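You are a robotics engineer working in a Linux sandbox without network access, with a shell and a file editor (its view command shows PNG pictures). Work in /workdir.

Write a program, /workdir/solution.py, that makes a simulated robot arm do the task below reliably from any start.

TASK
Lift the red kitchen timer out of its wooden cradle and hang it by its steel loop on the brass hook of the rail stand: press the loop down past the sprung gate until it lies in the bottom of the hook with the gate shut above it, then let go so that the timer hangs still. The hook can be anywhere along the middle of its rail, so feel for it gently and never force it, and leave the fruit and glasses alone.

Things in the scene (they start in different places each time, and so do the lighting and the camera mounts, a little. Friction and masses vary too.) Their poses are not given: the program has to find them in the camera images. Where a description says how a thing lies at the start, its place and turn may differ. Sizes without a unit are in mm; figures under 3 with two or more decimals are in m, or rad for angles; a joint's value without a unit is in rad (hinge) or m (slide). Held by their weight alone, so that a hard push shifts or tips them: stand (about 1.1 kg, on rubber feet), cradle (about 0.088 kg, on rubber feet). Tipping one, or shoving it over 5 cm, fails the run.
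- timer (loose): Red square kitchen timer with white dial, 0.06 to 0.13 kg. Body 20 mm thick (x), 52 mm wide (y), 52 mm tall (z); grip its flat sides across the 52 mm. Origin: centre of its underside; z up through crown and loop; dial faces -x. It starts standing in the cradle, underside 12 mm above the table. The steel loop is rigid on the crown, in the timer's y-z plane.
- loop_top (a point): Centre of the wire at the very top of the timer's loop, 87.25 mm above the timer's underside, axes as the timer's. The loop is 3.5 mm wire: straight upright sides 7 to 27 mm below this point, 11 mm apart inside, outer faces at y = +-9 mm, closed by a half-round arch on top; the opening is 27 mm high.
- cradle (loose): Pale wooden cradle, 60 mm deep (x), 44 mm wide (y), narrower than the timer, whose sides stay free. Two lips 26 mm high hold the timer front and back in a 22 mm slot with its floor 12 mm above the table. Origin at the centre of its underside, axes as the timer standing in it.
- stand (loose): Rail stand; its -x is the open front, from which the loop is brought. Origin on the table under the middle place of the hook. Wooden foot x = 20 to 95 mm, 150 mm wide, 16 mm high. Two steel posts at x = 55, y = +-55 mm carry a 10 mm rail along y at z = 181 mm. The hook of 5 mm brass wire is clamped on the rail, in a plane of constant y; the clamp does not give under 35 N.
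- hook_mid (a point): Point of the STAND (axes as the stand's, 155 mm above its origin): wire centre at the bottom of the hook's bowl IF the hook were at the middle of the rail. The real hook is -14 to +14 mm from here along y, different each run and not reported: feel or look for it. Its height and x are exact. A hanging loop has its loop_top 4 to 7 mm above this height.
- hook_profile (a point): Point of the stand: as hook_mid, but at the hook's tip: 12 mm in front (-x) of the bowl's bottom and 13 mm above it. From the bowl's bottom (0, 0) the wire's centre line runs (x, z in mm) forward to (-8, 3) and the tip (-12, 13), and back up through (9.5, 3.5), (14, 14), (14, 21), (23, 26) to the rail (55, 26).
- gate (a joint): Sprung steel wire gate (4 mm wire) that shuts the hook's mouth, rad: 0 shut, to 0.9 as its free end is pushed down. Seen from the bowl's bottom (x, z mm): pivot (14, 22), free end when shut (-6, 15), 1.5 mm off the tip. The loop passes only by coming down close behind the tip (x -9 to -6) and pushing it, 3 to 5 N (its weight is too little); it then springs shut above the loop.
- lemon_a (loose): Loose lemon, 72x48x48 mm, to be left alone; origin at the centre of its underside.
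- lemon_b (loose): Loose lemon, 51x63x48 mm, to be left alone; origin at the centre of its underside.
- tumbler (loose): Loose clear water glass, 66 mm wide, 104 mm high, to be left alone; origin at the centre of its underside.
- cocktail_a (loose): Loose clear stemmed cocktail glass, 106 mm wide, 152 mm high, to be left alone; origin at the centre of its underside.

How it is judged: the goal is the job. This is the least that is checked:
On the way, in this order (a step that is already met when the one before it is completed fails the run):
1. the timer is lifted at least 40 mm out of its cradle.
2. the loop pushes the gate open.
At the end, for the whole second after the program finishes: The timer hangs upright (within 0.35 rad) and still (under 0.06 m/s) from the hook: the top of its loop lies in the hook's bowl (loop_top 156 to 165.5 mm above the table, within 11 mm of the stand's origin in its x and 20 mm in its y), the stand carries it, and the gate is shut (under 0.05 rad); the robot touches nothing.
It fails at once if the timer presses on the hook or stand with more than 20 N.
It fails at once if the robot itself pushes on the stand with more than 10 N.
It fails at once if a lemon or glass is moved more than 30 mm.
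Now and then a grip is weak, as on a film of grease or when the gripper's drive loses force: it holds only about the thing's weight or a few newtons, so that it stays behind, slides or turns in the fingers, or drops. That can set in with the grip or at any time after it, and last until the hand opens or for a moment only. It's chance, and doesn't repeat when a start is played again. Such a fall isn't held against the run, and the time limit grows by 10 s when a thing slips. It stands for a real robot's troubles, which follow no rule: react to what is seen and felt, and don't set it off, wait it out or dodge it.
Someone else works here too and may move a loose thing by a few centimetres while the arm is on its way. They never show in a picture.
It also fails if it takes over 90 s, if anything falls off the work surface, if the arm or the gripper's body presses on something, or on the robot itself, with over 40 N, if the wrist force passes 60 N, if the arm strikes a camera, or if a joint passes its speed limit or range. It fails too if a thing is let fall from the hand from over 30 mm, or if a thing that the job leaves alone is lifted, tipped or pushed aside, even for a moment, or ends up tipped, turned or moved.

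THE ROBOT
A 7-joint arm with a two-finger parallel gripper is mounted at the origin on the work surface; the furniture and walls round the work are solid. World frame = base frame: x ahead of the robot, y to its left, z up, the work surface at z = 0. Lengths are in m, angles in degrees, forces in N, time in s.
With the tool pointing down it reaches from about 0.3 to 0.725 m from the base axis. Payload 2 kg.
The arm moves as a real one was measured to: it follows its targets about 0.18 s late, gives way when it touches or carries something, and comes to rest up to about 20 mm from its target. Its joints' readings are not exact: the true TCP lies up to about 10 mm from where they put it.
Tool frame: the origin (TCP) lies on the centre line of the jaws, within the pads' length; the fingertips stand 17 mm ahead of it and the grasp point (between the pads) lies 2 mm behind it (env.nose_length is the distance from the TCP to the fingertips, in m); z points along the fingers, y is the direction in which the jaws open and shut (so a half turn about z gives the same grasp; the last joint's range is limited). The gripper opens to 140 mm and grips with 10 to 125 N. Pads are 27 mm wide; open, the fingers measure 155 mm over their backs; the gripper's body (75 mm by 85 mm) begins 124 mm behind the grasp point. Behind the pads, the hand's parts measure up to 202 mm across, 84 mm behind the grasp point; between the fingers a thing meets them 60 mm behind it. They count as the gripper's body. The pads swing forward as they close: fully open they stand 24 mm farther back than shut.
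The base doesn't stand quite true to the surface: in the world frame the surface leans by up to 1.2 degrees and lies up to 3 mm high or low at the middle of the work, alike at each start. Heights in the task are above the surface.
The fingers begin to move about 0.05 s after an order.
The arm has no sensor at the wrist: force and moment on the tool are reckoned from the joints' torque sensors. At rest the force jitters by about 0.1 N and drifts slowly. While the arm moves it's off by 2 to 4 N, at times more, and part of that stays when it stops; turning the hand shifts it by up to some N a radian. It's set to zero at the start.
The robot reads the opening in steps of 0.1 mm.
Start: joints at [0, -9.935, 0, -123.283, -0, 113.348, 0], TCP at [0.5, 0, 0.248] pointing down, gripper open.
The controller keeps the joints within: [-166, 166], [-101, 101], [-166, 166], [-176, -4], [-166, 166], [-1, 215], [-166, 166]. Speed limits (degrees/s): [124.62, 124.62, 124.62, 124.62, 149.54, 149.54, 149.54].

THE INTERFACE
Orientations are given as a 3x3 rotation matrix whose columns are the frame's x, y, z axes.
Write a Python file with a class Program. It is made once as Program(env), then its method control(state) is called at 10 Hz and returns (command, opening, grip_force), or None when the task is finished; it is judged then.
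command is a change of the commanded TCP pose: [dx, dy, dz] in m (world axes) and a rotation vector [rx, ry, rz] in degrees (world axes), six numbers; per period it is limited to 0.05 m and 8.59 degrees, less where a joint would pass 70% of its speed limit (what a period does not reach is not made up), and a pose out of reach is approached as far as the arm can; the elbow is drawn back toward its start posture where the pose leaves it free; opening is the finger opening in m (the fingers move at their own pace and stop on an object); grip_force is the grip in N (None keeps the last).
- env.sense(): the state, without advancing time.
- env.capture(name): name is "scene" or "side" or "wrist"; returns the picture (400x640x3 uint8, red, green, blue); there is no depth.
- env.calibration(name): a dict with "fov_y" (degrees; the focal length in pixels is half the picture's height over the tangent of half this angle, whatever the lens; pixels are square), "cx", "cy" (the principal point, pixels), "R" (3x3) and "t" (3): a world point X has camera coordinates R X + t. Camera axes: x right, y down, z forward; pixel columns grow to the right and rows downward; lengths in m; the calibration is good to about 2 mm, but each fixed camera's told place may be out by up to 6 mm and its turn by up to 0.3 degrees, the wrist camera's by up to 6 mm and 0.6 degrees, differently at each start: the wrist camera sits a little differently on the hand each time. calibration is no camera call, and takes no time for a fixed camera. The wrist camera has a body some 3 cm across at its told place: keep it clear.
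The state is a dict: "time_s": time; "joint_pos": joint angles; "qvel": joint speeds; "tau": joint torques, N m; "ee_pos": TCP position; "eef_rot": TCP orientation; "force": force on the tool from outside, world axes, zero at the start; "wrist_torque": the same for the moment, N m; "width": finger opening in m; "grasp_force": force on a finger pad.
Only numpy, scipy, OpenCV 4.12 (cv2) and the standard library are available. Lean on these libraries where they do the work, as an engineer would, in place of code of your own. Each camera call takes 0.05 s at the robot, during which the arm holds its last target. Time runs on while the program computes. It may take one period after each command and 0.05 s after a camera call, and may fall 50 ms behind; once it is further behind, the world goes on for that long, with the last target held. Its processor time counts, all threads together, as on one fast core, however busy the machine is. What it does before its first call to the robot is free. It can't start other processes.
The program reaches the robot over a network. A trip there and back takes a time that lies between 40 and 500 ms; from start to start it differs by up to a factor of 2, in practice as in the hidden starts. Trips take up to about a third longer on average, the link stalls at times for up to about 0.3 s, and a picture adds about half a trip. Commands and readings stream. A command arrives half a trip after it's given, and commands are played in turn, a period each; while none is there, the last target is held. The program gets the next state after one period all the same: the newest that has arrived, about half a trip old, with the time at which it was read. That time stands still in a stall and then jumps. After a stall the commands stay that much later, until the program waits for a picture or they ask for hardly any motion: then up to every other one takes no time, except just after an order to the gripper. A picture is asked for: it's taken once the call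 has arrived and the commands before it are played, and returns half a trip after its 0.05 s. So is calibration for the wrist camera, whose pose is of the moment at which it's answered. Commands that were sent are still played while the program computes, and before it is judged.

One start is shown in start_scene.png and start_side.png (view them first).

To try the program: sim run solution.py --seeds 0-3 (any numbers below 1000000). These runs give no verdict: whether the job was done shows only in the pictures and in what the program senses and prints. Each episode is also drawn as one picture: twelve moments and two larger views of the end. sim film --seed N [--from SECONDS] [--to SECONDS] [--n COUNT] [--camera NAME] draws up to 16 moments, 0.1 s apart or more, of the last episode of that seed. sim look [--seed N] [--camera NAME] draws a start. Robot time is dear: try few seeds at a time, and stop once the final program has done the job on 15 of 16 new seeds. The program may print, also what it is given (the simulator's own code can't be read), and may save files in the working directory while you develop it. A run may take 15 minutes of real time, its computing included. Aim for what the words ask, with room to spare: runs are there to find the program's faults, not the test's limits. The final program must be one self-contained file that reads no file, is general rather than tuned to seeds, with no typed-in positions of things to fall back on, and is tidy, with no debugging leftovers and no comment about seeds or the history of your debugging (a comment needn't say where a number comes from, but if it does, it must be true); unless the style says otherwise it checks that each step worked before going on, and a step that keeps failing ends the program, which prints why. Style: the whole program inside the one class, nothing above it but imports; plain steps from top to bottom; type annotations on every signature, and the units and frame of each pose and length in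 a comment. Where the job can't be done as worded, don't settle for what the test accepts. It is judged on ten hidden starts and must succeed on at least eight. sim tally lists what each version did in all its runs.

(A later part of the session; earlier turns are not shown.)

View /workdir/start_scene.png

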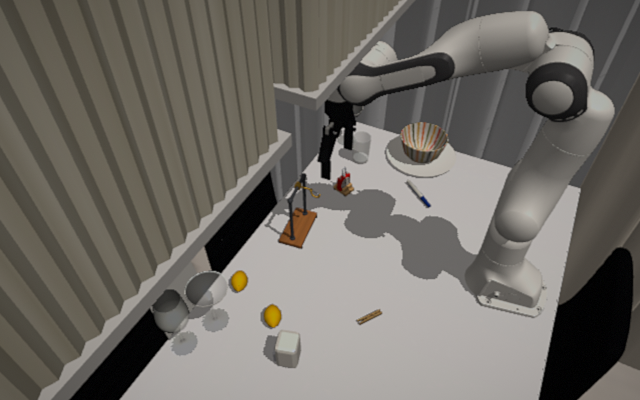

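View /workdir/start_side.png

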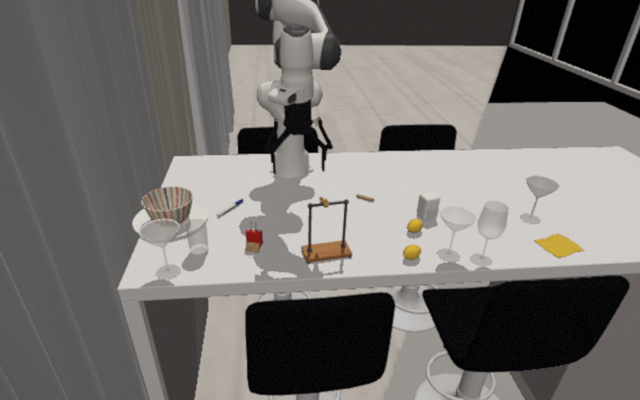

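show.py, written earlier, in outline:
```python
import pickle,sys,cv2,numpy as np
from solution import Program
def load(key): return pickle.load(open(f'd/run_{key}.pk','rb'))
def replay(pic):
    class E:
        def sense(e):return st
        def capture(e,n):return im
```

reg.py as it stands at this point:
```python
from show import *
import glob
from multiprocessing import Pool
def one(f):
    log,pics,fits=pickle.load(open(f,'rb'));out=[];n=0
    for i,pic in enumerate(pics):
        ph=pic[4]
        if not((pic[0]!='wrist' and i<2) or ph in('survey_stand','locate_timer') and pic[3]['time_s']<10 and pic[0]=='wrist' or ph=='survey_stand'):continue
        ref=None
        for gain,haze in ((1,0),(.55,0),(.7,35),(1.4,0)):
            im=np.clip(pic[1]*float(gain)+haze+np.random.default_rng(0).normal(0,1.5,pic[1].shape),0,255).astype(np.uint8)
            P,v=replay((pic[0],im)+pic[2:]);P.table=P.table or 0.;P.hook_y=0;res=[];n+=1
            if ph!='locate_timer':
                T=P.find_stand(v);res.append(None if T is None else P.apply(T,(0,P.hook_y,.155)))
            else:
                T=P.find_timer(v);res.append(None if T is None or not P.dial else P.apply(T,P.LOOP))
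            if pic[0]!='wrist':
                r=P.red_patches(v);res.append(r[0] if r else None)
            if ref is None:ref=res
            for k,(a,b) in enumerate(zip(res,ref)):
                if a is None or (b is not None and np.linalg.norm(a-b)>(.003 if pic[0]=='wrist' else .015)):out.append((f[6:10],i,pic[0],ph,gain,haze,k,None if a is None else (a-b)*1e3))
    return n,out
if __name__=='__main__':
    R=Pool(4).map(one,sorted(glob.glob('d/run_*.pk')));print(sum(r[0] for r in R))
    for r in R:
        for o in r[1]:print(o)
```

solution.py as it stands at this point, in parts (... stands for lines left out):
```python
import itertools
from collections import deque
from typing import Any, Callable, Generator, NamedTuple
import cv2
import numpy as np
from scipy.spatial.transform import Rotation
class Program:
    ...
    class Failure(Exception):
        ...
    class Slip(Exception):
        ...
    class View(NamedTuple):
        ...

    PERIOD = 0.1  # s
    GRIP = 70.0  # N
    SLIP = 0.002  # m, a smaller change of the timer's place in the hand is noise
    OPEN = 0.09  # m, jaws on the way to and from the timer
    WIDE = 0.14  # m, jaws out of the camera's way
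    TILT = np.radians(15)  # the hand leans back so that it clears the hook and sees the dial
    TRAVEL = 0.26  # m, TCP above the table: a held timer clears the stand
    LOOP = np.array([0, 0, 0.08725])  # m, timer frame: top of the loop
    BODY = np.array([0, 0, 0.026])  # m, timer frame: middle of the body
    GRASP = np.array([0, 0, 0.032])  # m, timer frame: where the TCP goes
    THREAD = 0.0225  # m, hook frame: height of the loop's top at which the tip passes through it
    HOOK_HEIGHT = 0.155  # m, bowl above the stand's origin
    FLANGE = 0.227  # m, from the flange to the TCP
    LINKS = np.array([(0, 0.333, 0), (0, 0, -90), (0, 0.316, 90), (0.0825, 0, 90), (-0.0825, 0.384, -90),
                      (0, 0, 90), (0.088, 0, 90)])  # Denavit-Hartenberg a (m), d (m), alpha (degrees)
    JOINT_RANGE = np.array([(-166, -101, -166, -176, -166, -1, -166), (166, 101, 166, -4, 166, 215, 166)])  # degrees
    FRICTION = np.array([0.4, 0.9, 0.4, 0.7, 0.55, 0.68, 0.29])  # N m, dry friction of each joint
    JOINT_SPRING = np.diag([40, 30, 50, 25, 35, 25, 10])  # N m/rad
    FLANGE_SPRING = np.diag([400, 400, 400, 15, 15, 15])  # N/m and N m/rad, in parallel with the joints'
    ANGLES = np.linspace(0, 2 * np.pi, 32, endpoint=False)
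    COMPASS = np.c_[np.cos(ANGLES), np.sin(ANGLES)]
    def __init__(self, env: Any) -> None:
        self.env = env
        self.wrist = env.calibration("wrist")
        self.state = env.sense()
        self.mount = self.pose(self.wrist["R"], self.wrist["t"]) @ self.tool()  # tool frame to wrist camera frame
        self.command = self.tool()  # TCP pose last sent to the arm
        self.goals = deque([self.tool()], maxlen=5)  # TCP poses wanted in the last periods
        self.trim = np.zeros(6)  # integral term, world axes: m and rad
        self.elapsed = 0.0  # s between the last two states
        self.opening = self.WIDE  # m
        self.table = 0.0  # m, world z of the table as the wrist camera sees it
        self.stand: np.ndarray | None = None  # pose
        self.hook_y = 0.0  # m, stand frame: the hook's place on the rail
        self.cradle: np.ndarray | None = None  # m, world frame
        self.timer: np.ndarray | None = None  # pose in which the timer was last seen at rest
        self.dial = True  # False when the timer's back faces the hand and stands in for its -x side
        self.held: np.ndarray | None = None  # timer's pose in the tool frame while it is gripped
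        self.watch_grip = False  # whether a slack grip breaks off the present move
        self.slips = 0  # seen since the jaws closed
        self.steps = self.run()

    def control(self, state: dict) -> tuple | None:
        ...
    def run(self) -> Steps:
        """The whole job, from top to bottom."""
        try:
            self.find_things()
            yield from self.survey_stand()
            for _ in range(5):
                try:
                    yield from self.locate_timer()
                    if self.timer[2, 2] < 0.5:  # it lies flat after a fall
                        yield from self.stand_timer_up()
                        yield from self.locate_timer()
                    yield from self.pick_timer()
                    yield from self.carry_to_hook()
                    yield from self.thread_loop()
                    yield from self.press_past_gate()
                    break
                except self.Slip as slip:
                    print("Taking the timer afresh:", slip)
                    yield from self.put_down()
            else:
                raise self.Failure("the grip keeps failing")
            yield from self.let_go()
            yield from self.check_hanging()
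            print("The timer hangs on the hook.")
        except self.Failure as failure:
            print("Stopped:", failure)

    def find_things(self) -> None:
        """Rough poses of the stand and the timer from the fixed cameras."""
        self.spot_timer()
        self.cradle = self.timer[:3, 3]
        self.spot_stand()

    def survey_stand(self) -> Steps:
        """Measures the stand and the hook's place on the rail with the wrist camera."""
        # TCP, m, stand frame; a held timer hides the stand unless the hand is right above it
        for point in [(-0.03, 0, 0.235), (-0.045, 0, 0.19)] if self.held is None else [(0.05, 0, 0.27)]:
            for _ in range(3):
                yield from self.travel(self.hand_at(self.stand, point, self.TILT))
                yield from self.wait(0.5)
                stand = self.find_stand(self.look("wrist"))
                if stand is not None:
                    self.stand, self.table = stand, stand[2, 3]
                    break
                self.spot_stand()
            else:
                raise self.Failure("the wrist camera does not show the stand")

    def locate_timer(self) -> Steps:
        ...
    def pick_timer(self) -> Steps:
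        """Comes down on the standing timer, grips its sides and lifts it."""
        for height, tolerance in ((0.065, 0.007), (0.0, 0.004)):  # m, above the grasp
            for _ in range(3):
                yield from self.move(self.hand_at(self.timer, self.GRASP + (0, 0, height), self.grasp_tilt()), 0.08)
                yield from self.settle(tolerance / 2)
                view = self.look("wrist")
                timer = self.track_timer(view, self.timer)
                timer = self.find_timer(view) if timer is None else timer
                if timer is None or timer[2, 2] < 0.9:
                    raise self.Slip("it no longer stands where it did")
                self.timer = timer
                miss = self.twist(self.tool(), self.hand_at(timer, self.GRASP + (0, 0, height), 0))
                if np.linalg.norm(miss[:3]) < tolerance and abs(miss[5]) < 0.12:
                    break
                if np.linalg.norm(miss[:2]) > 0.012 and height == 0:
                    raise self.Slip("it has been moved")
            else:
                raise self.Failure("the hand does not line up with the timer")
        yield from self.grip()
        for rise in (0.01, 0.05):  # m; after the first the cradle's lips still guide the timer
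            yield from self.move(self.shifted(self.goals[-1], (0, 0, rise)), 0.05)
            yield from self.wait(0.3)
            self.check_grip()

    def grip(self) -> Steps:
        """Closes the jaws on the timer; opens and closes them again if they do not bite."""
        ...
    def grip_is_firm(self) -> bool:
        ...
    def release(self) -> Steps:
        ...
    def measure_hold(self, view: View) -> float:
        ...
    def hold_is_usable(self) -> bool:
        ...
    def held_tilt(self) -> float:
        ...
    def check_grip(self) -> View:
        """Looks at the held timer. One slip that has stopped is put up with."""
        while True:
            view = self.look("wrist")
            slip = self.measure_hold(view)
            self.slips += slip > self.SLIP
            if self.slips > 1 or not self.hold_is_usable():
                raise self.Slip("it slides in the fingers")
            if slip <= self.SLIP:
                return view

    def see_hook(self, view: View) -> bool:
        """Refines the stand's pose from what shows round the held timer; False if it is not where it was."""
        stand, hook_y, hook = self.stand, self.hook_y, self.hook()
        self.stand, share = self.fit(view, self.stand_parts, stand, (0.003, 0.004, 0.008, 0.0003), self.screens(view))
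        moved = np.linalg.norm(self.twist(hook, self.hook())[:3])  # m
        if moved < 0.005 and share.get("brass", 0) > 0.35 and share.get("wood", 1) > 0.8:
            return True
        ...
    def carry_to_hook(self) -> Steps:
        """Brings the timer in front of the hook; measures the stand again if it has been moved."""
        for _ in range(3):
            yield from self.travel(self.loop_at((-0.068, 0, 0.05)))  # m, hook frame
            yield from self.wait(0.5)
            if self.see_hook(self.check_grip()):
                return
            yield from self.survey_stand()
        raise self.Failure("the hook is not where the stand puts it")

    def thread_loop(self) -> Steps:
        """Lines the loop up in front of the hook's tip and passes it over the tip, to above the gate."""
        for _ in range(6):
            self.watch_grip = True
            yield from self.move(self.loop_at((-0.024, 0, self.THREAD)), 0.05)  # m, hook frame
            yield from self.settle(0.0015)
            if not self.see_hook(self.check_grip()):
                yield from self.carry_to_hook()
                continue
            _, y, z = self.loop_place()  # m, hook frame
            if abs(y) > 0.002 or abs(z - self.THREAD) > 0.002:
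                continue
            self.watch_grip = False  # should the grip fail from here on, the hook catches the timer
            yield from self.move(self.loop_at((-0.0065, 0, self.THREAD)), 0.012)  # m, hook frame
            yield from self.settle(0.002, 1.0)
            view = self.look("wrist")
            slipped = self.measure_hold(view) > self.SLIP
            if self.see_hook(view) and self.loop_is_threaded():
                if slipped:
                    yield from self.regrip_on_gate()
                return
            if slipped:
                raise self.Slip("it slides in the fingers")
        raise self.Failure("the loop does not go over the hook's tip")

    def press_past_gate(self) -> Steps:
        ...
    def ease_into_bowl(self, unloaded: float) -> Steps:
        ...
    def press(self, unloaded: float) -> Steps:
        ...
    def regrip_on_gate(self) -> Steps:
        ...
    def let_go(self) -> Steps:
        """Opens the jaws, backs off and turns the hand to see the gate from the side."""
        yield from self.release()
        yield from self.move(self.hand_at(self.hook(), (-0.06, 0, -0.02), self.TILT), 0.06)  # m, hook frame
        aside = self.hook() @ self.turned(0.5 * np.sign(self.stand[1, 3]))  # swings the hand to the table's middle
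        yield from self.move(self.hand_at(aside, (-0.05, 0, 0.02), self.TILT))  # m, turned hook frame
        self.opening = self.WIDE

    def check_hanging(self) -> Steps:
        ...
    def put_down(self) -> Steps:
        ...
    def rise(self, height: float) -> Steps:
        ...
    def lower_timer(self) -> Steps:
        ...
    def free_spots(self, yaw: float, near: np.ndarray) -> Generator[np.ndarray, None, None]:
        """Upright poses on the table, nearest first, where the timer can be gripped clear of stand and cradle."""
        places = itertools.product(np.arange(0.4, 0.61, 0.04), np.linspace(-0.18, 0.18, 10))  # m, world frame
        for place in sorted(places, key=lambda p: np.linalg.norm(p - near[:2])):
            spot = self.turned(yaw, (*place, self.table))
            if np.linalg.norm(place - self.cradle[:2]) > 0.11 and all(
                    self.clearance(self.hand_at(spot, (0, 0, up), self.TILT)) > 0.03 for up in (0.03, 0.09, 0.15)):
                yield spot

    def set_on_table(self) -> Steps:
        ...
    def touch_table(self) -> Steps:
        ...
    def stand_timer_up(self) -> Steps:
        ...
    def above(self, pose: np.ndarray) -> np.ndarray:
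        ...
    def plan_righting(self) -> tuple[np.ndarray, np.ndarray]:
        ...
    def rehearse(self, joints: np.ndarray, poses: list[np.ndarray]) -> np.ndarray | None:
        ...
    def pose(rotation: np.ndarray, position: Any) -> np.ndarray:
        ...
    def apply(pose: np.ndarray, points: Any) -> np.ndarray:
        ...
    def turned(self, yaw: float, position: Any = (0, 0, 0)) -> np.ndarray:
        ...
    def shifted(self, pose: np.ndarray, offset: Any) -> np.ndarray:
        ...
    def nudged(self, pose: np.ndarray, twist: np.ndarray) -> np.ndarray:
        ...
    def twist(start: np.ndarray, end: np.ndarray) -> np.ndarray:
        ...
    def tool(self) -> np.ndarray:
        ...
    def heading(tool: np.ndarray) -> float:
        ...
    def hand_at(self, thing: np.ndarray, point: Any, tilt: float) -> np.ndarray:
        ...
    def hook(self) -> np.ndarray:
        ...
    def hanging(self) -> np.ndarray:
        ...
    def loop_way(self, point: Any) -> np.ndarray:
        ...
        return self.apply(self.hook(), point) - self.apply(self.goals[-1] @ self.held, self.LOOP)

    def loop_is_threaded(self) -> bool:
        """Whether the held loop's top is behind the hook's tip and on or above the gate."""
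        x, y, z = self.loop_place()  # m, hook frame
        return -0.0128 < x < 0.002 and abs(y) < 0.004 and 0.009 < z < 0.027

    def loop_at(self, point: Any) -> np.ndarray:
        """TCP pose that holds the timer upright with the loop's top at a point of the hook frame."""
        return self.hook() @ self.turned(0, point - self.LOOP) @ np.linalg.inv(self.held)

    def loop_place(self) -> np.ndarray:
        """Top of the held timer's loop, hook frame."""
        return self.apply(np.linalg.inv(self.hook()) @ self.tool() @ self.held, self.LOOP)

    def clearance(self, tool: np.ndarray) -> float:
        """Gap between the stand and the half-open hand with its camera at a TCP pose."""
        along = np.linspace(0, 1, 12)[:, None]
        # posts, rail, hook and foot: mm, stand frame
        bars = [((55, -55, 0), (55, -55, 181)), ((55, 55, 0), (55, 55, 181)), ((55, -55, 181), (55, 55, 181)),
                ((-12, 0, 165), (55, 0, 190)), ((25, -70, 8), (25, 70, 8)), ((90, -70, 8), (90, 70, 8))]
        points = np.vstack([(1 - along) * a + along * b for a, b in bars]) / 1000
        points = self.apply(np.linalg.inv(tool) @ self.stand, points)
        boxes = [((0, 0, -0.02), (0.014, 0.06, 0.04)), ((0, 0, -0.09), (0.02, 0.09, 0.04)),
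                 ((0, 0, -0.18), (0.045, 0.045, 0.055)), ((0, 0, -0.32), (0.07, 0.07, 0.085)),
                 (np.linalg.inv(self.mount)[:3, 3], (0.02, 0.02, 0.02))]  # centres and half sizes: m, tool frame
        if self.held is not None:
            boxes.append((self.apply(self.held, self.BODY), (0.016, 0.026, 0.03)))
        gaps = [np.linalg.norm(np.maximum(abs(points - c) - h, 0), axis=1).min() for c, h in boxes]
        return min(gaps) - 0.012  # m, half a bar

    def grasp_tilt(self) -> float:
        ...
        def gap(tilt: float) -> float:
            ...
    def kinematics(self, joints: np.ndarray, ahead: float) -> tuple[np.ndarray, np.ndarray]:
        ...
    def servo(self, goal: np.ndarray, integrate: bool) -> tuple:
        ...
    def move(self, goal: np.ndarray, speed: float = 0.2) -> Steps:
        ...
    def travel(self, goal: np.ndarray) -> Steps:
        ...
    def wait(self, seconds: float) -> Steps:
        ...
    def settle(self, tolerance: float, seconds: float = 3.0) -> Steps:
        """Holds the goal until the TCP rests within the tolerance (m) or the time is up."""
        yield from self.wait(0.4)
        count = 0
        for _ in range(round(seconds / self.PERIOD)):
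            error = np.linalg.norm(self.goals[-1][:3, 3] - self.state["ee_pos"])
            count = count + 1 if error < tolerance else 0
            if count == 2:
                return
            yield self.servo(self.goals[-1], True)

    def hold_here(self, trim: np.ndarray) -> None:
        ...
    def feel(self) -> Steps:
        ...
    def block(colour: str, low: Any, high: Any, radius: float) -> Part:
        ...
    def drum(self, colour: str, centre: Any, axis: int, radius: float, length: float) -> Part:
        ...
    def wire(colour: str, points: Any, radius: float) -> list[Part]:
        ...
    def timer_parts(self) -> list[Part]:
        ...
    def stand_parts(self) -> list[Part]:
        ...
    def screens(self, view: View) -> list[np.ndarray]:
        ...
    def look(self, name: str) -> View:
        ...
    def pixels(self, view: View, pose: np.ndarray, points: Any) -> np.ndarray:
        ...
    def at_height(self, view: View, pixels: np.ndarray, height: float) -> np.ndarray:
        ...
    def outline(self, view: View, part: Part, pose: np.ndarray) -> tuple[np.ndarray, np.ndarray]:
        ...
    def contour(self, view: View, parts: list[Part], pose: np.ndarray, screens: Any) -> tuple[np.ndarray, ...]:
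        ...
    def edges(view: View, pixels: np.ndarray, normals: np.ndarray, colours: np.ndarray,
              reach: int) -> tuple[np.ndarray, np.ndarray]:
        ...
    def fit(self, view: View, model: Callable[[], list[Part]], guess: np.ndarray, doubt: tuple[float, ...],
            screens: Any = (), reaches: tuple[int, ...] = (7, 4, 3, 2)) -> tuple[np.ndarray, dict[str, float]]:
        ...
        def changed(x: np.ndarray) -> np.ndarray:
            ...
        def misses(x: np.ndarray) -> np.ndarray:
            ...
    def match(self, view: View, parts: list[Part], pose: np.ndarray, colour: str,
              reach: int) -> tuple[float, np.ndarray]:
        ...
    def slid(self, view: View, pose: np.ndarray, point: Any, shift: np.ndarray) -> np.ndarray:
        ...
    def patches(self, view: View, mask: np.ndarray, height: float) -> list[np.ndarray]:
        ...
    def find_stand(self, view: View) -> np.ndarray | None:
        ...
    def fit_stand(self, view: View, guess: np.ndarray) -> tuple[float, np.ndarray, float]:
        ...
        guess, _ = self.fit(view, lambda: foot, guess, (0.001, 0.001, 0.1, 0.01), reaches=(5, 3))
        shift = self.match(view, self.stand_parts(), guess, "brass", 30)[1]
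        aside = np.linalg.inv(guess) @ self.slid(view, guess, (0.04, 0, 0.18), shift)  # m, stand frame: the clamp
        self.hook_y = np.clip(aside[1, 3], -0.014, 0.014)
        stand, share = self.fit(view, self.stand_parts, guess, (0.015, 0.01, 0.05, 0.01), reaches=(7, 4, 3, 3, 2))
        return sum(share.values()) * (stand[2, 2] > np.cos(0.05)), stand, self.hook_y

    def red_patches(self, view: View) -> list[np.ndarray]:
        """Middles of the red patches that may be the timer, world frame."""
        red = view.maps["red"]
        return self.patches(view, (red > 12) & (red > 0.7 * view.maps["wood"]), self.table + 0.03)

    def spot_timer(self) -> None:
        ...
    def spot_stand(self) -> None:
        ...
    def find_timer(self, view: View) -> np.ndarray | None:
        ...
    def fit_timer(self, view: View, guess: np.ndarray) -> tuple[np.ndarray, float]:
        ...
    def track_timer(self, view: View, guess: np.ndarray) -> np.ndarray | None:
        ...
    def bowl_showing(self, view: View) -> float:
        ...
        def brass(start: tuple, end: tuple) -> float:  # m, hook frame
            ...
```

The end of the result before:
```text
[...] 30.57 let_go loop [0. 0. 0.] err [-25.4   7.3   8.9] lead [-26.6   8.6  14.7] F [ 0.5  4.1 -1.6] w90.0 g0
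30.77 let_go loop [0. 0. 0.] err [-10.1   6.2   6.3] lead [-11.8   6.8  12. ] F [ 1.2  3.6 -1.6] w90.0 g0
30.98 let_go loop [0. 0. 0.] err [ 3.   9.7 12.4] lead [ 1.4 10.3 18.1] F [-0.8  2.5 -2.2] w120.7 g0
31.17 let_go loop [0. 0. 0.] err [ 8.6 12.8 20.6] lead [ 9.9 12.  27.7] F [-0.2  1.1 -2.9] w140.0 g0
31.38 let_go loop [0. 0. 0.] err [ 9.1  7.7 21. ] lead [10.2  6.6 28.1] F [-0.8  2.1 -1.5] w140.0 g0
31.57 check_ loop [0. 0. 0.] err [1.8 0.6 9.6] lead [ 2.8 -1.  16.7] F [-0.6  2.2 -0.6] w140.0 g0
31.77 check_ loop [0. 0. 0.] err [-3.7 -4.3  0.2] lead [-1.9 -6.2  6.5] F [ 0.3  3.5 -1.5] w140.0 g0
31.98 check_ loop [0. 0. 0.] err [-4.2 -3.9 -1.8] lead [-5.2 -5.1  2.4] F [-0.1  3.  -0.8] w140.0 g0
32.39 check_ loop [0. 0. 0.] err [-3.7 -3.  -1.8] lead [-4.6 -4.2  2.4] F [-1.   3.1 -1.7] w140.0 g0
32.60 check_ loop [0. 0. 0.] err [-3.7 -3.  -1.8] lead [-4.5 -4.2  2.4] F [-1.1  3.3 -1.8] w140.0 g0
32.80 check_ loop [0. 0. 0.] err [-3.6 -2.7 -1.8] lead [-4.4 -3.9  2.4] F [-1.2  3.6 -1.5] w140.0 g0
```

```bash
cd /workdir && cat > geo.py <<'E'
from show import *
import glob
from scipy.spatial.transform import Rotation as Ro
for f in sorted(glob.glob('d/run_*.pk')):
    log,pics,fits=pickle.load(open(f,'rb'))
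    q=[p for p in pics if p[4]=='thread_loop' and p[5]['held'] is not None]
    if not q: continue
    P,v=replay(q[0]);j=q[0][3]['joint_pos'].copy();j0=j.copy()
    L=P.apply(P.tool()@P.held,P.LOOP);ax=P.stand[:3,1]
    for a in np.linspace(0,np.radians(13),14):
        R=Ro.from_rotvec(-a*ax).as_matrix();T=P.pose(R@P.tool()[:3,:3],L+R@(P.tool()[:3,3]-L))
        for _ in range(3):
            r,J=P.kinematics(j,P.FLANGE);j=j+np.degrees(np.linalg.pinv(J,.02)@P.twist(r,T))
    J0=P.kinematics(j0,P.FLANGE)[1]
    print(f[6:10],j0.round(),(j-j0).round(),'sv %.3f %.3f'%(np.linalg.svd(J0)[1][-1],np.linalg.svd(J)[1][-1]),'clear %.0f'%(1e3*P.clearance(T)))
hook=np.vstack([np.linspace(a,b,30) for a,b in zip([(-12,13),(-8,3),(0,0)],[(-8,3),(0,0),(9.5,3.5)])])
def chk(path):
    g=99;front=99
    for a,b in zip(path,path[1:]):
        for x,z,l in np.linspace(a,b,40):
            l=np.radians(l);R=np.array([[np.cos(l),-np.sin(l)],[np.sin(l),np.cos(l)]])
            h=(hook-(x,z))@R
            body=np.linalg.norm(np.maximum(abs(h-(0,-61.25))-(5,21),0),axis=1)-5
            crown=np.linalg.norm(np.maximum(abs(h-(0,-32.25))-(5,3),0),axis=1)
            g=min(g,body.min()-2.5,crown.min()-2.5)
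            fr=np.linspace((-11.4,-35),(-11.4,-87.25),60)@R.T+(x,z);bt=np.linspace((-10,-87.25),(10,-87.25),20)@R.T+(x,z)
            p=np.r_[fr,bt];p=p[p[:,1]<-51+2]
            if len(p):front=min(front,p[:,0].min())
    return round(g,1),round(front,1)
print('old',chk([(-68,50,0),(-24,22.5,0),(-6.5,22.5,0)]))
for l in (10,13,15):
  for B in ((-40,45),(-37,44),(-35,42),(-36,46)):
    print(l,B,chk([(-68,58,l),(*B,l),(-24,22.5,l)]),chk([(-24,22.5,l),(-6.5,22.5,l)]),chk([(-24,22.5,l),(-6.5,22.5,0)]))
E
python3 geo.py
```

```text
1102 [  -3.   -6.   -6. -144.   -6.  155.   12.] [ -9.  -1.   5.  -9. -20.  21.  17.] sv 0.196 0.066 clear -4
1138 [ -15.   -3.   -9. -140.    5.  152.  -16.] [  5.  -2.  -3. -10.  19.  20. -17.] sv 0.195 0.073 clear -7
1279 [ -14.  -11.  -14. -147.   12.  147.  -49.] [  8.  -3.  -9.  -7.  23.  12. -22.] sv 0.184 0.106 clear -7
2163 [   9.  -17.   10. -154.    3.  153.    3.] [ -0.  -3.   1. -11.   0.  21.   1.] sv 0.194 0.129 clear -6
2742 [   3.   -9.    3. -142.   -0.  137.   12.] [ -1.  -6.   2. -12.  -5.  19.   5.] sv 0.218 0.192 clear -12
2853 [  30.  -16.   15. -149.  -13.  142.   68.] [ -6.  -2.  10.  -5. -19.   6.  20.] sv 0.188 0.134 clear -7
2869 [  -6.   -2.   -3. -138.   -4.  151.    9.] [ -3.  -2.   1. -11. -13.  21.  11.] sv 0.211 0.088 clear -7
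3055 [ -16.   -6.   -5. -141.    5.  151.  -15.] [  6.  -3.  -4. -10.  15.  20. -13.] sv 0.212 0.088 clear -7
3544 [  18.   -2.    8. -137.  -13.  149.   38.] [ -4.  -2.   2.  -7. -29.  14.  26.] sv 0.203 0.107 clear -6
3771 [   3.  -10.    1. -147.    5.  151.  -13.] [  7.  -3.  -5. -10.  13.  21. -11.] sv 0.222 0.101 clear -6
5918 [  22.   -2.    4. -136.  -18.  146.   55.] [ -2.  -2.   2.  -6. -27.   9.  25.] sv 0.215 0.148 clear -7
5934 [ -14.  -18.    4. -155.    1.  152.    2.] [ -0.  -3.   1. -11.  -0.  21.   1.] sv 0.206 0.141 clear -6
5995 [ -14.   -3.  -13. -137.   15.  145.  -51.] [  3.  -2.  -3.  -7.  26.  10. -24.] sv 0.196 0.131 clear -9
6074 [   3.  -20.   -6. -157.  -11.  153.   18.] [-11.  -2.   9. -10. -12.  20.  11.] sv 0.201 0.104 clear -7
6277 [  -1.   -6.   -8. -143.   -5.  152.    9.] [ -6.  -2.   3. -10. -13.  21.  11.] sv 0.201 0.090 clear -7
6484 [   7.   -4.   12. -140.  -13.  149.   41.] [ -5.  -2.   4.  -7. -29.  13.  26.] sv 0.189 0.101 clear -6
6640 [ -12.  -14.  -14. -150.    4.  151.  -25.] [  9.  -4.  -8. -10.  13.  19. -13.] sv 0.182 0.093 clear -8
6781 [  13.   -9.    9. -145.   -5.  152.   20.] [ -9.  -3.   7. -10. -18.  20.  16.] sv 0.194 0.080 clear -6
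7194 [  17.  -19.   10. -156.    1.  152.   12.] [ -4.  -3.   5. -11.  -5.  21.   6.] sv 0.190 0.117 clear -7
7235 [  -4.   -9.    4. -146.    9.  152.  -19.] [ 10.  -2.  -7. -10.  20.  20. -17.] sv 0.215 0.088 clear -6
7379 [ -24.   -1.   -4. -135.   10.  149.  -29.] [  3.  -2.  -1.  -9.  26.  17. -23.] sv 0.212 0.102 clear -12
7560 [  -6.  -15.   -1. -152.   10.  150.  -30.] [ 12.  -3. -10.  -9.  19.  18. -18.] sv 0.210 0.097 clear -5
7629 [  18.  -25.   11. -161.    5.  151.    8.] [ -1.  -3.   4. -11.  -1.  20.   3.] sv 0.183 0.135 clear -7
7936 [  -0.  -21.    8. -157.   -1.  151.   15.] [ -5.  -3.   6. -11.  -6.  20.   7.] sv 0.192 0.120 clear -6
8057 [  -0.  -19.    9. -155.   -7.  151.   30.] [-11.  -4.  11.  -9. -14.  18.  15.] sv 0.189 0.099 clear -5
old (4.4, -60.2)
10 (-40, 45) (7.0, -31.6) (2.9, -22.8) (4.4, -22.8)
10 (-37, 44) (6.0, -29.7) (2.9, -22.8) (4.4, -22.8)
10 (-35, 42) (5.5, -29.1) (2.9, -22.8) (4.4, -22.8)
10 (-36, 46) (4.9, -28.4) (2.9, -22.8) (4.4, -22.8)
13 (-40, 45) (5.0, -26.6) (2.4, -19.1) (4.4, -19.1)
13 (-37, 44) (3.9, -25.1) (2.4, -19.1) (4.4, -19.1)
13 (-35, 42) (3.4, -24.5) (2.4, -19.1) (4.4, -19.1)
13 (-36, 46) (2.8, -23.5) (2.4, -19.1) (4.4, -19.1)
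15 (-40, 45) (3.6, -23.5) (2.0, -16.6) (4.4, -17.9)
15 (-37, 44) (2.5, -21.8) (2.0, -16.6) (4.4, -17.9)
15 (-35, 42) (2.0, -21.2) (2.0, -16.6) (4.4, -17.9)
15 (-36, 46) (1.4, -20.4) (2.0, -16.6) (4.4, -17.9)
```

```bash
cd /workdir && cat > tum.py <<'E'
from show import *
import glob,time,itertools
def rims(P,v,xs,ys,R=.032):
    light=cv2.GaussianBlur(v.maps['steel'],(0,0),0.8)
    gx,gy=cv2.Sobel(light,-1,1,0,scale=1/8),cv2.Sobel(light,-1,0,1,scale=1/8)
    places=np.array(list(itertools.product(xs,ys,[.104])))
    ring=np.c_[P.COMPASS,0*P.ANGLES]
    px=P.pixels(v,P.stand,places[:,None]+R*ring).astype(np.float32)
    t=np.roll(px,-1,1)-np.roll(px,1,1);t/=np.linalg.norm(t,axis=2,keepdims=True)
    best=0
    for o in (-1.5,0,1.5):
        q=px+o*t[...,::-1]*np.float32([1,-1])
        g=np.dstack([cv2.remap(a,q,None,cv2.INTER_LINEAR) for a in (gx,gy)])
        ac=abs(g[...,0]*t[...,1]-g[...,1]*t[...,0]);al=abs((g*t).sum(2))
        best=np.maximum(best,np.clip((ac-2*al)/1.5,0,1))
    s=best.mean(1);k=s.argmax();return s[k],places[k],px[k]
O=[]
for f in sorted(glob.glob('d/run_*.pk')):
    log,pics,fits=pickle.load(open(f,'rb'))
    I=[i for i,p in enumerate(pics) if p[4]=='survey_stand' and p[0]=='wrist' and p[3]['time_s']<9]
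    if not I:continue
    i=I[-1];P,v=replay(pics[i]);P.stand=[x for x in fits if x[0]==i and x[1]=='stand'][-1][2]
    t=time.time();a=rims(P,v,np.arange(-.09,0,.002),np.arange(-.09,.091,.002));t=time.time()-t
    b=rims(P,v,np.arange(-.2,.1,.002),np.arange(-.3,.0,.002))
    print(f[6:10],'near %.2f'%a[0],a[1]*1e3,'wide %.2f'%b[0],b[1]*1e3,'stand y %.0f'%(P.stand[1,3]*1e3),'%.0f ms'%(t*1e3))
    if P.stand[1,3]<-.1:
        o=pics[i][1][...,::-1].copy()
        for p in b[2]:cv2.circle(o,tuple(p.round().astype(int)),1,(0,255,0),-1)
        o=o[::-1,::-1].copy();cv2.putText(o,f[6:10],(5,20),0,.6,(0,255,255),2);O.append(o)
while len(O)%3:O.append(0*O[0])
cv2.imwrite('d/m.png',np.vstack([np.hstack(O[i:i+3]) for i in range(0,len(O),3)]))
E
python3 tum.py
```

View /workdir/d/m.png

```text
1102 near 0.54 [-14. -26. 104.] wide 1.00 [ -14. -226.  104.] stand y -96 25 ms
1138 near 0.61 [ -4. -26. 104.] wide 0.61 [ -4. -26. 104.] stand y -220 20 ms
1279 near 0.65 [ -4. -14. 104.] wide 0.65 [-130. -174.  104.] stand y -209 21 ms
2163 near 0.55 [ -6. -26. 104.] wide 0.59 [ -92. -218.  104.] stand y 173 20 ms
2742 near 0.53 [ -6.  12. 104.] wide 0.62 [  84. -300.  104.] stand y 36 19 ms
2853 near 0.59 [ -6. -22. 104.] wide 0.59 [ -6. -22. 104.] stand y 298 18 ms
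2869 near 0.64 [ -4. -26. 104.] wide 0.97 [ -18. -244.  104.] stand y -118 18 ms
3055 near 0.60 [ -2.   0. 104.] wide 1.00 [   6. -204.  104.] stand y -174 18 ms
3544 near 0.55 [ -4.   0. 104.] wide 0.62 [ 46. -22. 104.] stand y 226 20 ms
3771 near 0.61 [ -6. -26. 104.] wide 0.61 [ -6. -26. 104.] stand y 64 19 ms
5839 near 0.54 [ -8.  24. 104.] wide 0.73 [   4. -136.  104.] stand y -210 19 ms
5918 near 0.62 [ -6. -14. 104.] wide 0.62 [ -6. -14. 104.] stand y 192 18 ms
5934 near 0.69 [ -6. -24. 104.] wide 0.69 [ -6. -24. 104.] stand y -105 20 ms
5995 near 0.65 [ -6.  20. 104.] wide 0.97 [ -62. -120.  104.] stand y -234 18 ms
6074 near 0.56 [ -6. -14. 104.] wide 0.59 [  46. -208.  104.] stand y -27 20 ms
6103 near 0.62 [ -6.  26. 104.] wide 0.56 [  84. -292.  104.] stand y 97 19 ms
6277 near 0.60 [ -6. -26. 104.] wide 1.00 [  20. -250.  104.] stand y -109 18 ms
6484 near 0.67 [ -8.  22. 104.] wide 0.63 [ -4. -26. 104.] stand y 144 19 ms
6640 near 0.56 [ -6. -26. 104.] wide 0.68 [ -78. -188.  104.] stand y -215 18 ms
6781 near 0.62 [ -4.  24. 104.] wide 0.68 [  28. -210.  104.] stand y 191 18 ms
7194 near 0.53 [ -4. -26. 104.] wide 0.53 [ -4. -26. 104.] stand y 225 20 ms
7235 near 0.70 [ -8. -22. 104.] wide 0.70 [ -8. -22. 104.] stand y 12 19 ms
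7379 near 0.97 [-56. -58. 104.] wide 0.97 [-56. -58. 104.] stand y -246 18 ms
7560 near 0.57 [ -6.  24. 104.] wide 0.65 [ 56. -20. 104.] stand y -37 19 ms
7629 near 0.49 [ -6.  -2. 104.] wide 0.49 [ -6.  -2. 104.] stand y 214 19 ms
7810 near 0.71 [ -6. -28. 104.] wide 0.71 [ -6. -28. 104.] stand y 92 18 ms
7936 near 0.60 [ -6.  22. 104.] wide 0.70 [  92. -294.  104.] stand y 34 19 ms
8057 near 0.66 [ -8. -26. 104.] wide 0.71 [  64. -240.  104.] stand y 53 20 ms
```

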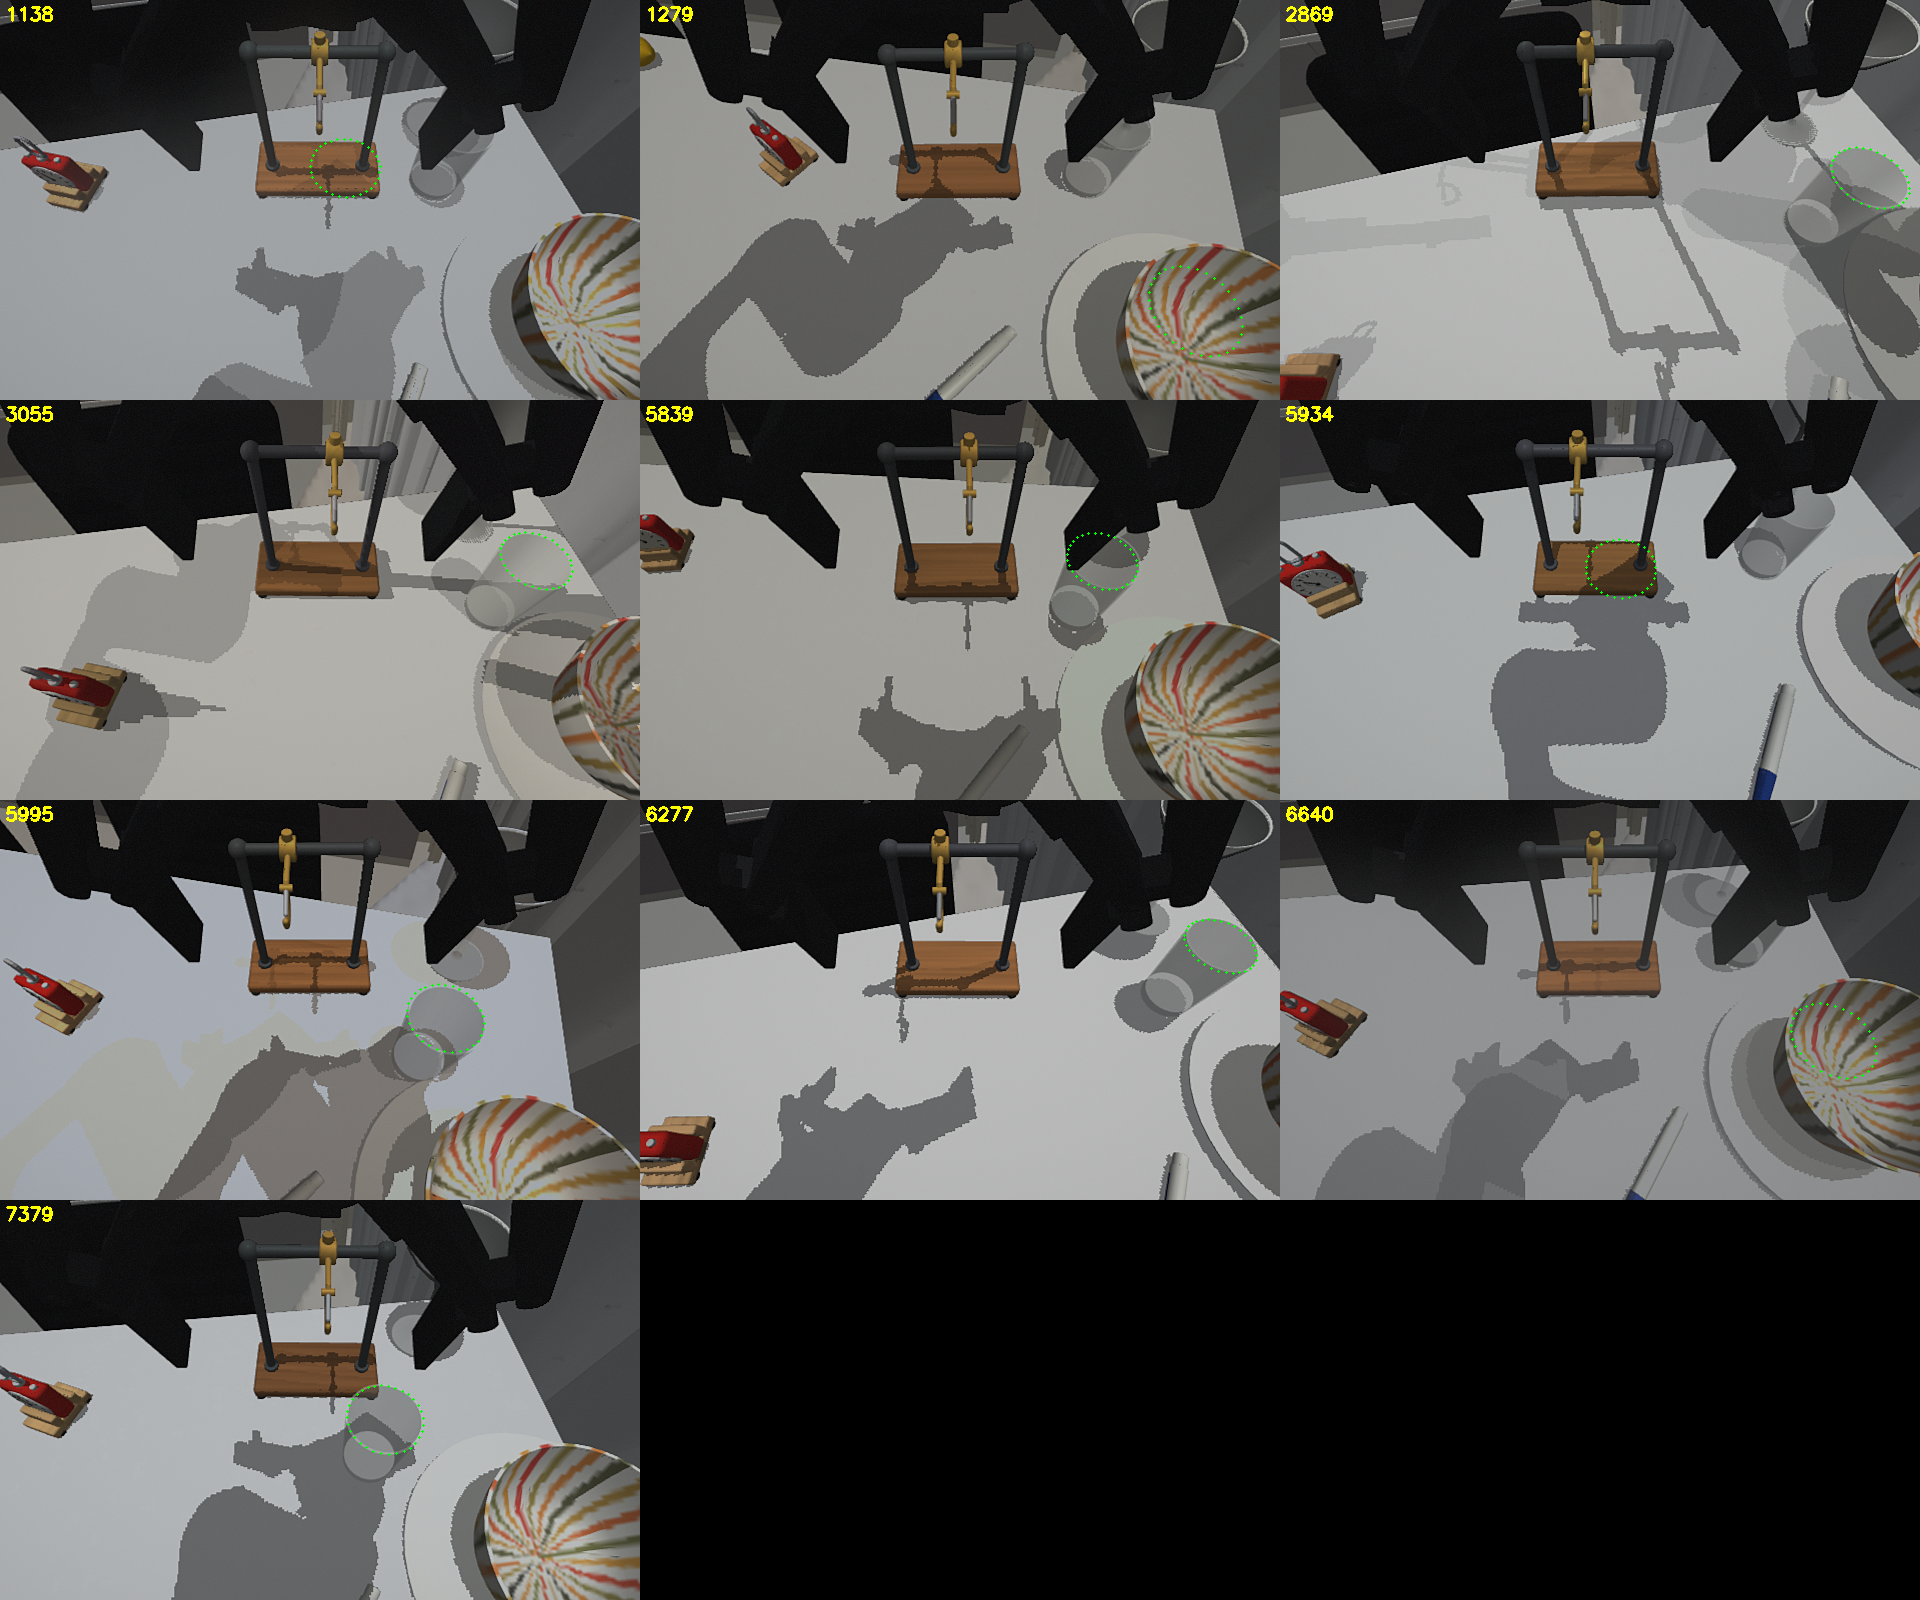

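```bash
cd /workdir && cp solution.py d/solution_before_glass.py && python3 - <<'E'
from show import *
import glob
# force change while the integral term runs, in runs without obstacles
for f in sorted(glob.glob('d/run_*.pk')):
    log,_,_=pickle.load(open(f,'rb'));F0=None;m={}
    for a,b in zip(log,log[1:]):
        if np.any(a[4]!=b[4]):
            if F0 is None:F0=b[0]['force']
            m[b[1][:5]]=max(m.get(b[1][:5],0),np.linalg.norm(b[0]['force']-F0))
        elif b[0]['time_s']!=a[0]['time_s']:F0=None
    print(f[6:10],{k:round(float(x),1) for k,x in m.items()})
E
python3 - <<'E'
s=open('/workdir/solution.py').read()
def rep(a,b):
    global s
    assert s.count(a)==1,a
    s=s.replace(a,b)
rep("""    TRAVEL = 0.26""","""    LEAN = np.radians(13)  # swings the timer's foot towards the stand, away from a glass in front of it
    TRAVEL = 0.26""")
rep("""    HOOK_HEIGHT = 0.155""","""    ENTRY = (-0.039, 0, 0.045)  # m, hook frame: the loop's top while the timer is still above a tumbler's rim
    HOOK_HEIGHT = 0.155""")
rep("""        self.timer: np.ndarray | None = None  # pose in""","""        self.tumbler: np.ndarray | None = None  # m, world frame: middle of its rim if it is in front of the stand
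        self.lean = 0.0  # of the timer on its way to the hook
        self.timer: np.ndarray | None = None  # pose in""")
rep("""                stand = self.find_stand(self.look("wrist"))
                if stand is not None:
                    self.stand, self.table = stand, stand[2, 3]
                    break
                self.spot_stand()
            else:
                raise self.Failure("the wrist camera does not show the stand")
""","""                view = self.look("wrist")
                stand = self.find_stand(view)
                if stand is not None:
                    self.stand, self.table = stand, stand[2, 3]
                    break
                self.spot_stand()
            else:
                raise self.Failure("the wrist camera does not show the stand")
        if self.held is None:
            self.tumbler = self.find_tumbler(view)
        room = self.room_before_hook()  # m
        if room < 0.018:
            raise self.Failure("the tumbler stands where the timer has to hang")
        if room < 0.055:
            self.lean = self.LEAN
""")
rep("""            self.check_grip()

    def grip(""","""            self.check_grip()
        yield from self.rise(0.16)  # m above the table: the timer clears a tumbler

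    def grip(""")
rep("""            yield from self.travel(self.loop_at((-0.068, 0, 0.05)))  # m, hook frame
            yield from self.wait(0.5)
            if self.see_hook(self.check_grip()):
                return
""","""            yield from self.travel(self.loop_at((-0.068, 0, 0.056), self.lean))  # m, hook frame
            yield from self.settle(0.003, 1.0)
            if self.see_hook(self.check_grip()):
                yield from self.move(self.loop_at(self.ENTRY, self.lean), 0.05)
                return
""")
rep("""            yield from self.move(self.loop_at((-0.024, 0, self.THREAD)), 0.05)  # m, hook frame
            yield from self.settle(0.0015)
            if not self.see_hook(self.check_grip()):
                yield from self.carry_to_hook()
""","""            yield from self.move(self.loop_at((-0.024, 0, self.THREAD), self.lean), 0.03)  # m, hook frame
            blocked = yield from self.settle(0.0015)
            if blocked or not self.see_hook(self.check_grip()):
                yield from self.move(self.loop_at(self.ENTRY, self.lean), 0.03)
                if blocked and self.lean:
                    raise self.Failure("something is in the way in front of the hook")
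                if blocked:
                    self.lean = self.LEAN
                yield from self.carry_to_hook()
""")
rep("""            yield from self.move(self.loop_at((-0.0065, 0, self.THREAD)), 0.012)  # m, hook frame
""","""            for lean in (self.lean, 0.0):
                yield from self.move(self.loop_at((-0.0065, 0, self.THREAD), lean), 0.012)  # m, hook frame
""")
rep('''"""Opens the jaws, backs off and turns''','''"""Opens the jaws, rises above any tumbler, backs off and turns''')
rep("""        yield from self.move(self.hand_at(self.hook(), (-0.06, 0, -0.02), self.TILT), 0.06)  # m, hook frame
""","""        yield from self.rise(0.14)  # m above the table
        yield from self.move(self.hand_at(self.hook(), (-0.06, 0, -0.012), self.TILT), 0.06)  # m, hook frame
""")
rep('''where the timer can be gripped clear of stand and cradle."""
''','''where the timer can be gripped clear of other things."""
        things = [thing[:2] for thing in (self.cradle, self.tumbler) if thing is not None]
''')
rep("""            if np.linalg.norm(place - self.cradle[:2]) > 0.11 and all(""","""            if np.linalg.norm(np.subtract(things, place), axis=1).min() > 0.11 and all(""")
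rep('''    def loop_at(self, point: Any) -> np.ndarray:
        """TCP pose that holds the timer upright with the loop's top at a point of the hook frame."""
        return self.hook() @ self.turned(0, point - self.LOOP) @ np.linalg.inv(self.held)
''','''    def loop_at(self, point: Any, lean: float = 0.0) -> np.ndarray:
        """TCP pose that holds the timer, upright or leaning, with the loop's top at a point of the hook frame."""
        loop = self.pose(Rotation.from_euler("y", -lean).as_matrix(), point)
        return self.hook() @ loop @ self.turned(0, -self.LOOP) @ np.linalg.inv(self.held)
''')
rep('''    def clearance(self''','''    def room_before_hook(self) -> float:
        """How far (m) in front of the bowl the way for the timer and the fingers is free of the tumbler."""
        if self.tumbler is None:
            return np.inf
        x, y, _ = self.apply(np.linalg.inv(self.hook()), self.tumbler)  # m, hook frame
        radius, beside = 0.033, max(abs(y) - 0.036, 0)  # m
        return -x - np.sqrt(radius ** 2 - beside ** 2) if beside < radius else np.inf

    def clearance(self''')
rep('''        """Holds the goal until the TCP rests within the tolerance (m) or the time is up."""
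        yield from self.wait(0.4)
        count = 0
        for _ in range(round(seconds / self.PERIOD)):
            error = np.linalg.norm(self.goals[-1][:3, 3] - self.state["ee_pos"])
            count = count + 1 if error < tolerance else 0
            if count == 2:
                return
            yield self.servo(self.goals[-1], True)
''','''        """Holds the goal until the TCP rests within the tolerance (m) or the time is up; True if it is blocked."""
        yield from self.wait(0.4)
        count, trim, force = 0, self.trim, self.state["force"]
        for _ in range(round(seconds / self.PERIOD)):
            error = self.goals[-1][:3, 3] - self.state["ee_pos"]
            distance = np.linalg.norm(error)
            count = count + 1 if distance < tolerance else 0
            if count == 2:
                break
            if distance > 0.003 and (force - self.state["force"]) @ error / distance > 5:  # m; N against the way
                self.hold_here(trim)
                return True
            yield self.servo(self.goals[-1], True)
        return False
''')
rep('''    def red_patches(self''','''    def find_tumbler(self, view: View) -> np.ndarray | None:
        """Searches the space in front of the stand for the tumbler's rim; returns its middle, world frame."""
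        light = cv2.GaussianBlur(view.maps["steel"], (0, 0), 0.8)
        slopes = cv2.merge([cv2.Sobel(light, -1, *order, scale=1 / 8) for order in ((1, 0), (0, 1))])
        middles = np.mgrid[-0.15:-0.015:0.002, -0.1:0.1:0.002, 0.104:0.105].reshape(3, -1).T  # m, stand frame
        rims = self.pixels(view, self.stand, middles[:, None] + 0.032 * np.c_[self.COMPASS, 0 * self.ANGLES])
        along = np.roll(rims, -1, 1) - np.roll(rims, 1, 1)
        along /= np.linalg.norm(along, axis=2, keepdims=True)
        across, on_edge = along[..., ::-1] * (1, -1), 0.0
        for offset in (-1.5, 0, 1.5):  # pixels
            slope = cv2.remap(slopes, (rims + offset * across).astype(np.float32), None, cv2.INTER_LINEAR)
            on_edge = np.maximum(on_edge, abs((slope * across).sum(2)) - 2 * abs((slope * along).sum(2)))
        shares = np.minimum(on_edge / 1.5, 1).mean(1)
        return self.apply(self.stand, middles[shares.argmax()]) if shares.max() > 0.83 else None

    def red_patches(self''')
open('/workdir/solution.py','w').write(s)
E
cd /workdir; awk 'length>120' solution.py; python3 - <<'E'
from show import *
import glob,time
for f in sorted(glob.glob('d/run_*.pk')):
    log,pics,fits=pickle.load(open(f,'rb'))
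    I=[i for i,p in enumerate(pics) if p[4]=='survey_stand' and p[0]=='wrist' and p[3]['time_s']<9]
    if not I:continue
    i=I[-1];pic=pics[i];r=[]
    for gain,nz in((1,0),(.55,1.5),(1.4,1.5),(1,4)):
        im=np.clip(pic[1]*float(gain)+np.random.default_rng(0).normal(0,nz,pic[1].shape),0,255).astype(np.uint8)
        P,v=replay((pic[0],im)+pic[2:]);P.stand=[x for x in fits if x[0]==i and x[1]=='stand'][-1][2]
        t=time.time();P.tumbler=P.find_tumbler(v);t=time.time()-t;r.append(round(P.room_before_hook()*1e3,0) if P.tumbler is not None else None)
    if any(r):print(f,r,t)
E
```

```text
1102 {'pick_': 1.5, 'threa': 2.0, 'press': 8.4}
1138 {'pick_': 2.4, 'threa': 1.1, 'press': 2.6}
1279 {'pick_': 1.2, 'threa': 1.4, 'press': 2.9}
2163 {'pick_': 2.2, 'threa': 2.5, 'press': 5.2}
2742 {'pick_': 1.2, 'threa': 2.3, 'press': 6.8}
2853 {'pick_': 2.6, 'feel': 4.5, 'threa': 2.5, 'press': 5.4}
2869 {'pick_': 1.5, 'threa': 0.8, 'press': 3.0, 'ease_': 0.8}
3055 {'pick_': 1.7, 'threa': 0.8, 'press': 2.7, 'ease_': 0.0}
3100 {}
3544 {'pick_': 1.4, 'threa': 1.6, 'press': 4.2}
3771 {'pick_': 1.3, 'threa': 1.0, 'press': 4.3}
5839 {'pick_': 1.6}
5918 {'pick_': 2.2, 'threa': 2.6, 'press': 4.6, 'ease_': 0.7}
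5934 {'pick_': 1.6, 'rise': 3.2, 'feel': 3.5, 'threa': 1.1, 'press': 3.9, 'ease_': 0.0}
5995 {'pick_': 1.8, 'threa': 1.5, 'press': 4.5}
6074 {'pick_': 1.6, 'threa': 2.0, 'press': 4.0}
6103 {'pick_': 3.2}
6277 {'pick_': 2.5, 'threa': 0.8, 'press': 4.0, 'regri': 0.8, 'ease_': 1.0}
6484 {'pick_': 2.0, 'threa': 2.0, 'press': 2.8, 'regri': 1.7, 'ease_': 1.4}
6640 {'pick_': 1.6, 'threa': 1.9, 'press': 1.7}
6781 {'pick_': 1.6, 'threa': 1.1, 'press': 3.3}
7194 {'pick_': 2.0, 'threa': 1.9, 'press': 5.8}
7235 {'pick_': 2.3, 'threa': 0.7, 'press': 2.5, 'regri': 1.5, 'ease_': 0.6}
7379 {'pick_': 2.1, 'threa': 11.3}
7560 {'pick_': 1.7, 'rise': 3.1, 'feel': 3.8, 'threa': 1.0, 'press': 4.5}
7629 {'pick_': 1.9, 'threa': 1.1, 'press': 5.0, 'regri': 1.2}
7810 {'pick_': 2.8}
7936 {'pick_': 1.6, 'threa': 1.7, 'press': 4.9}
8057 {'pick_': 3.0, 'feel': 3.8, 'threa': 1.1, 'press': 3.8}
d/run_7379.pk [26.0, 26.0, 26.0, 26.0] 0.03408622741699219
```

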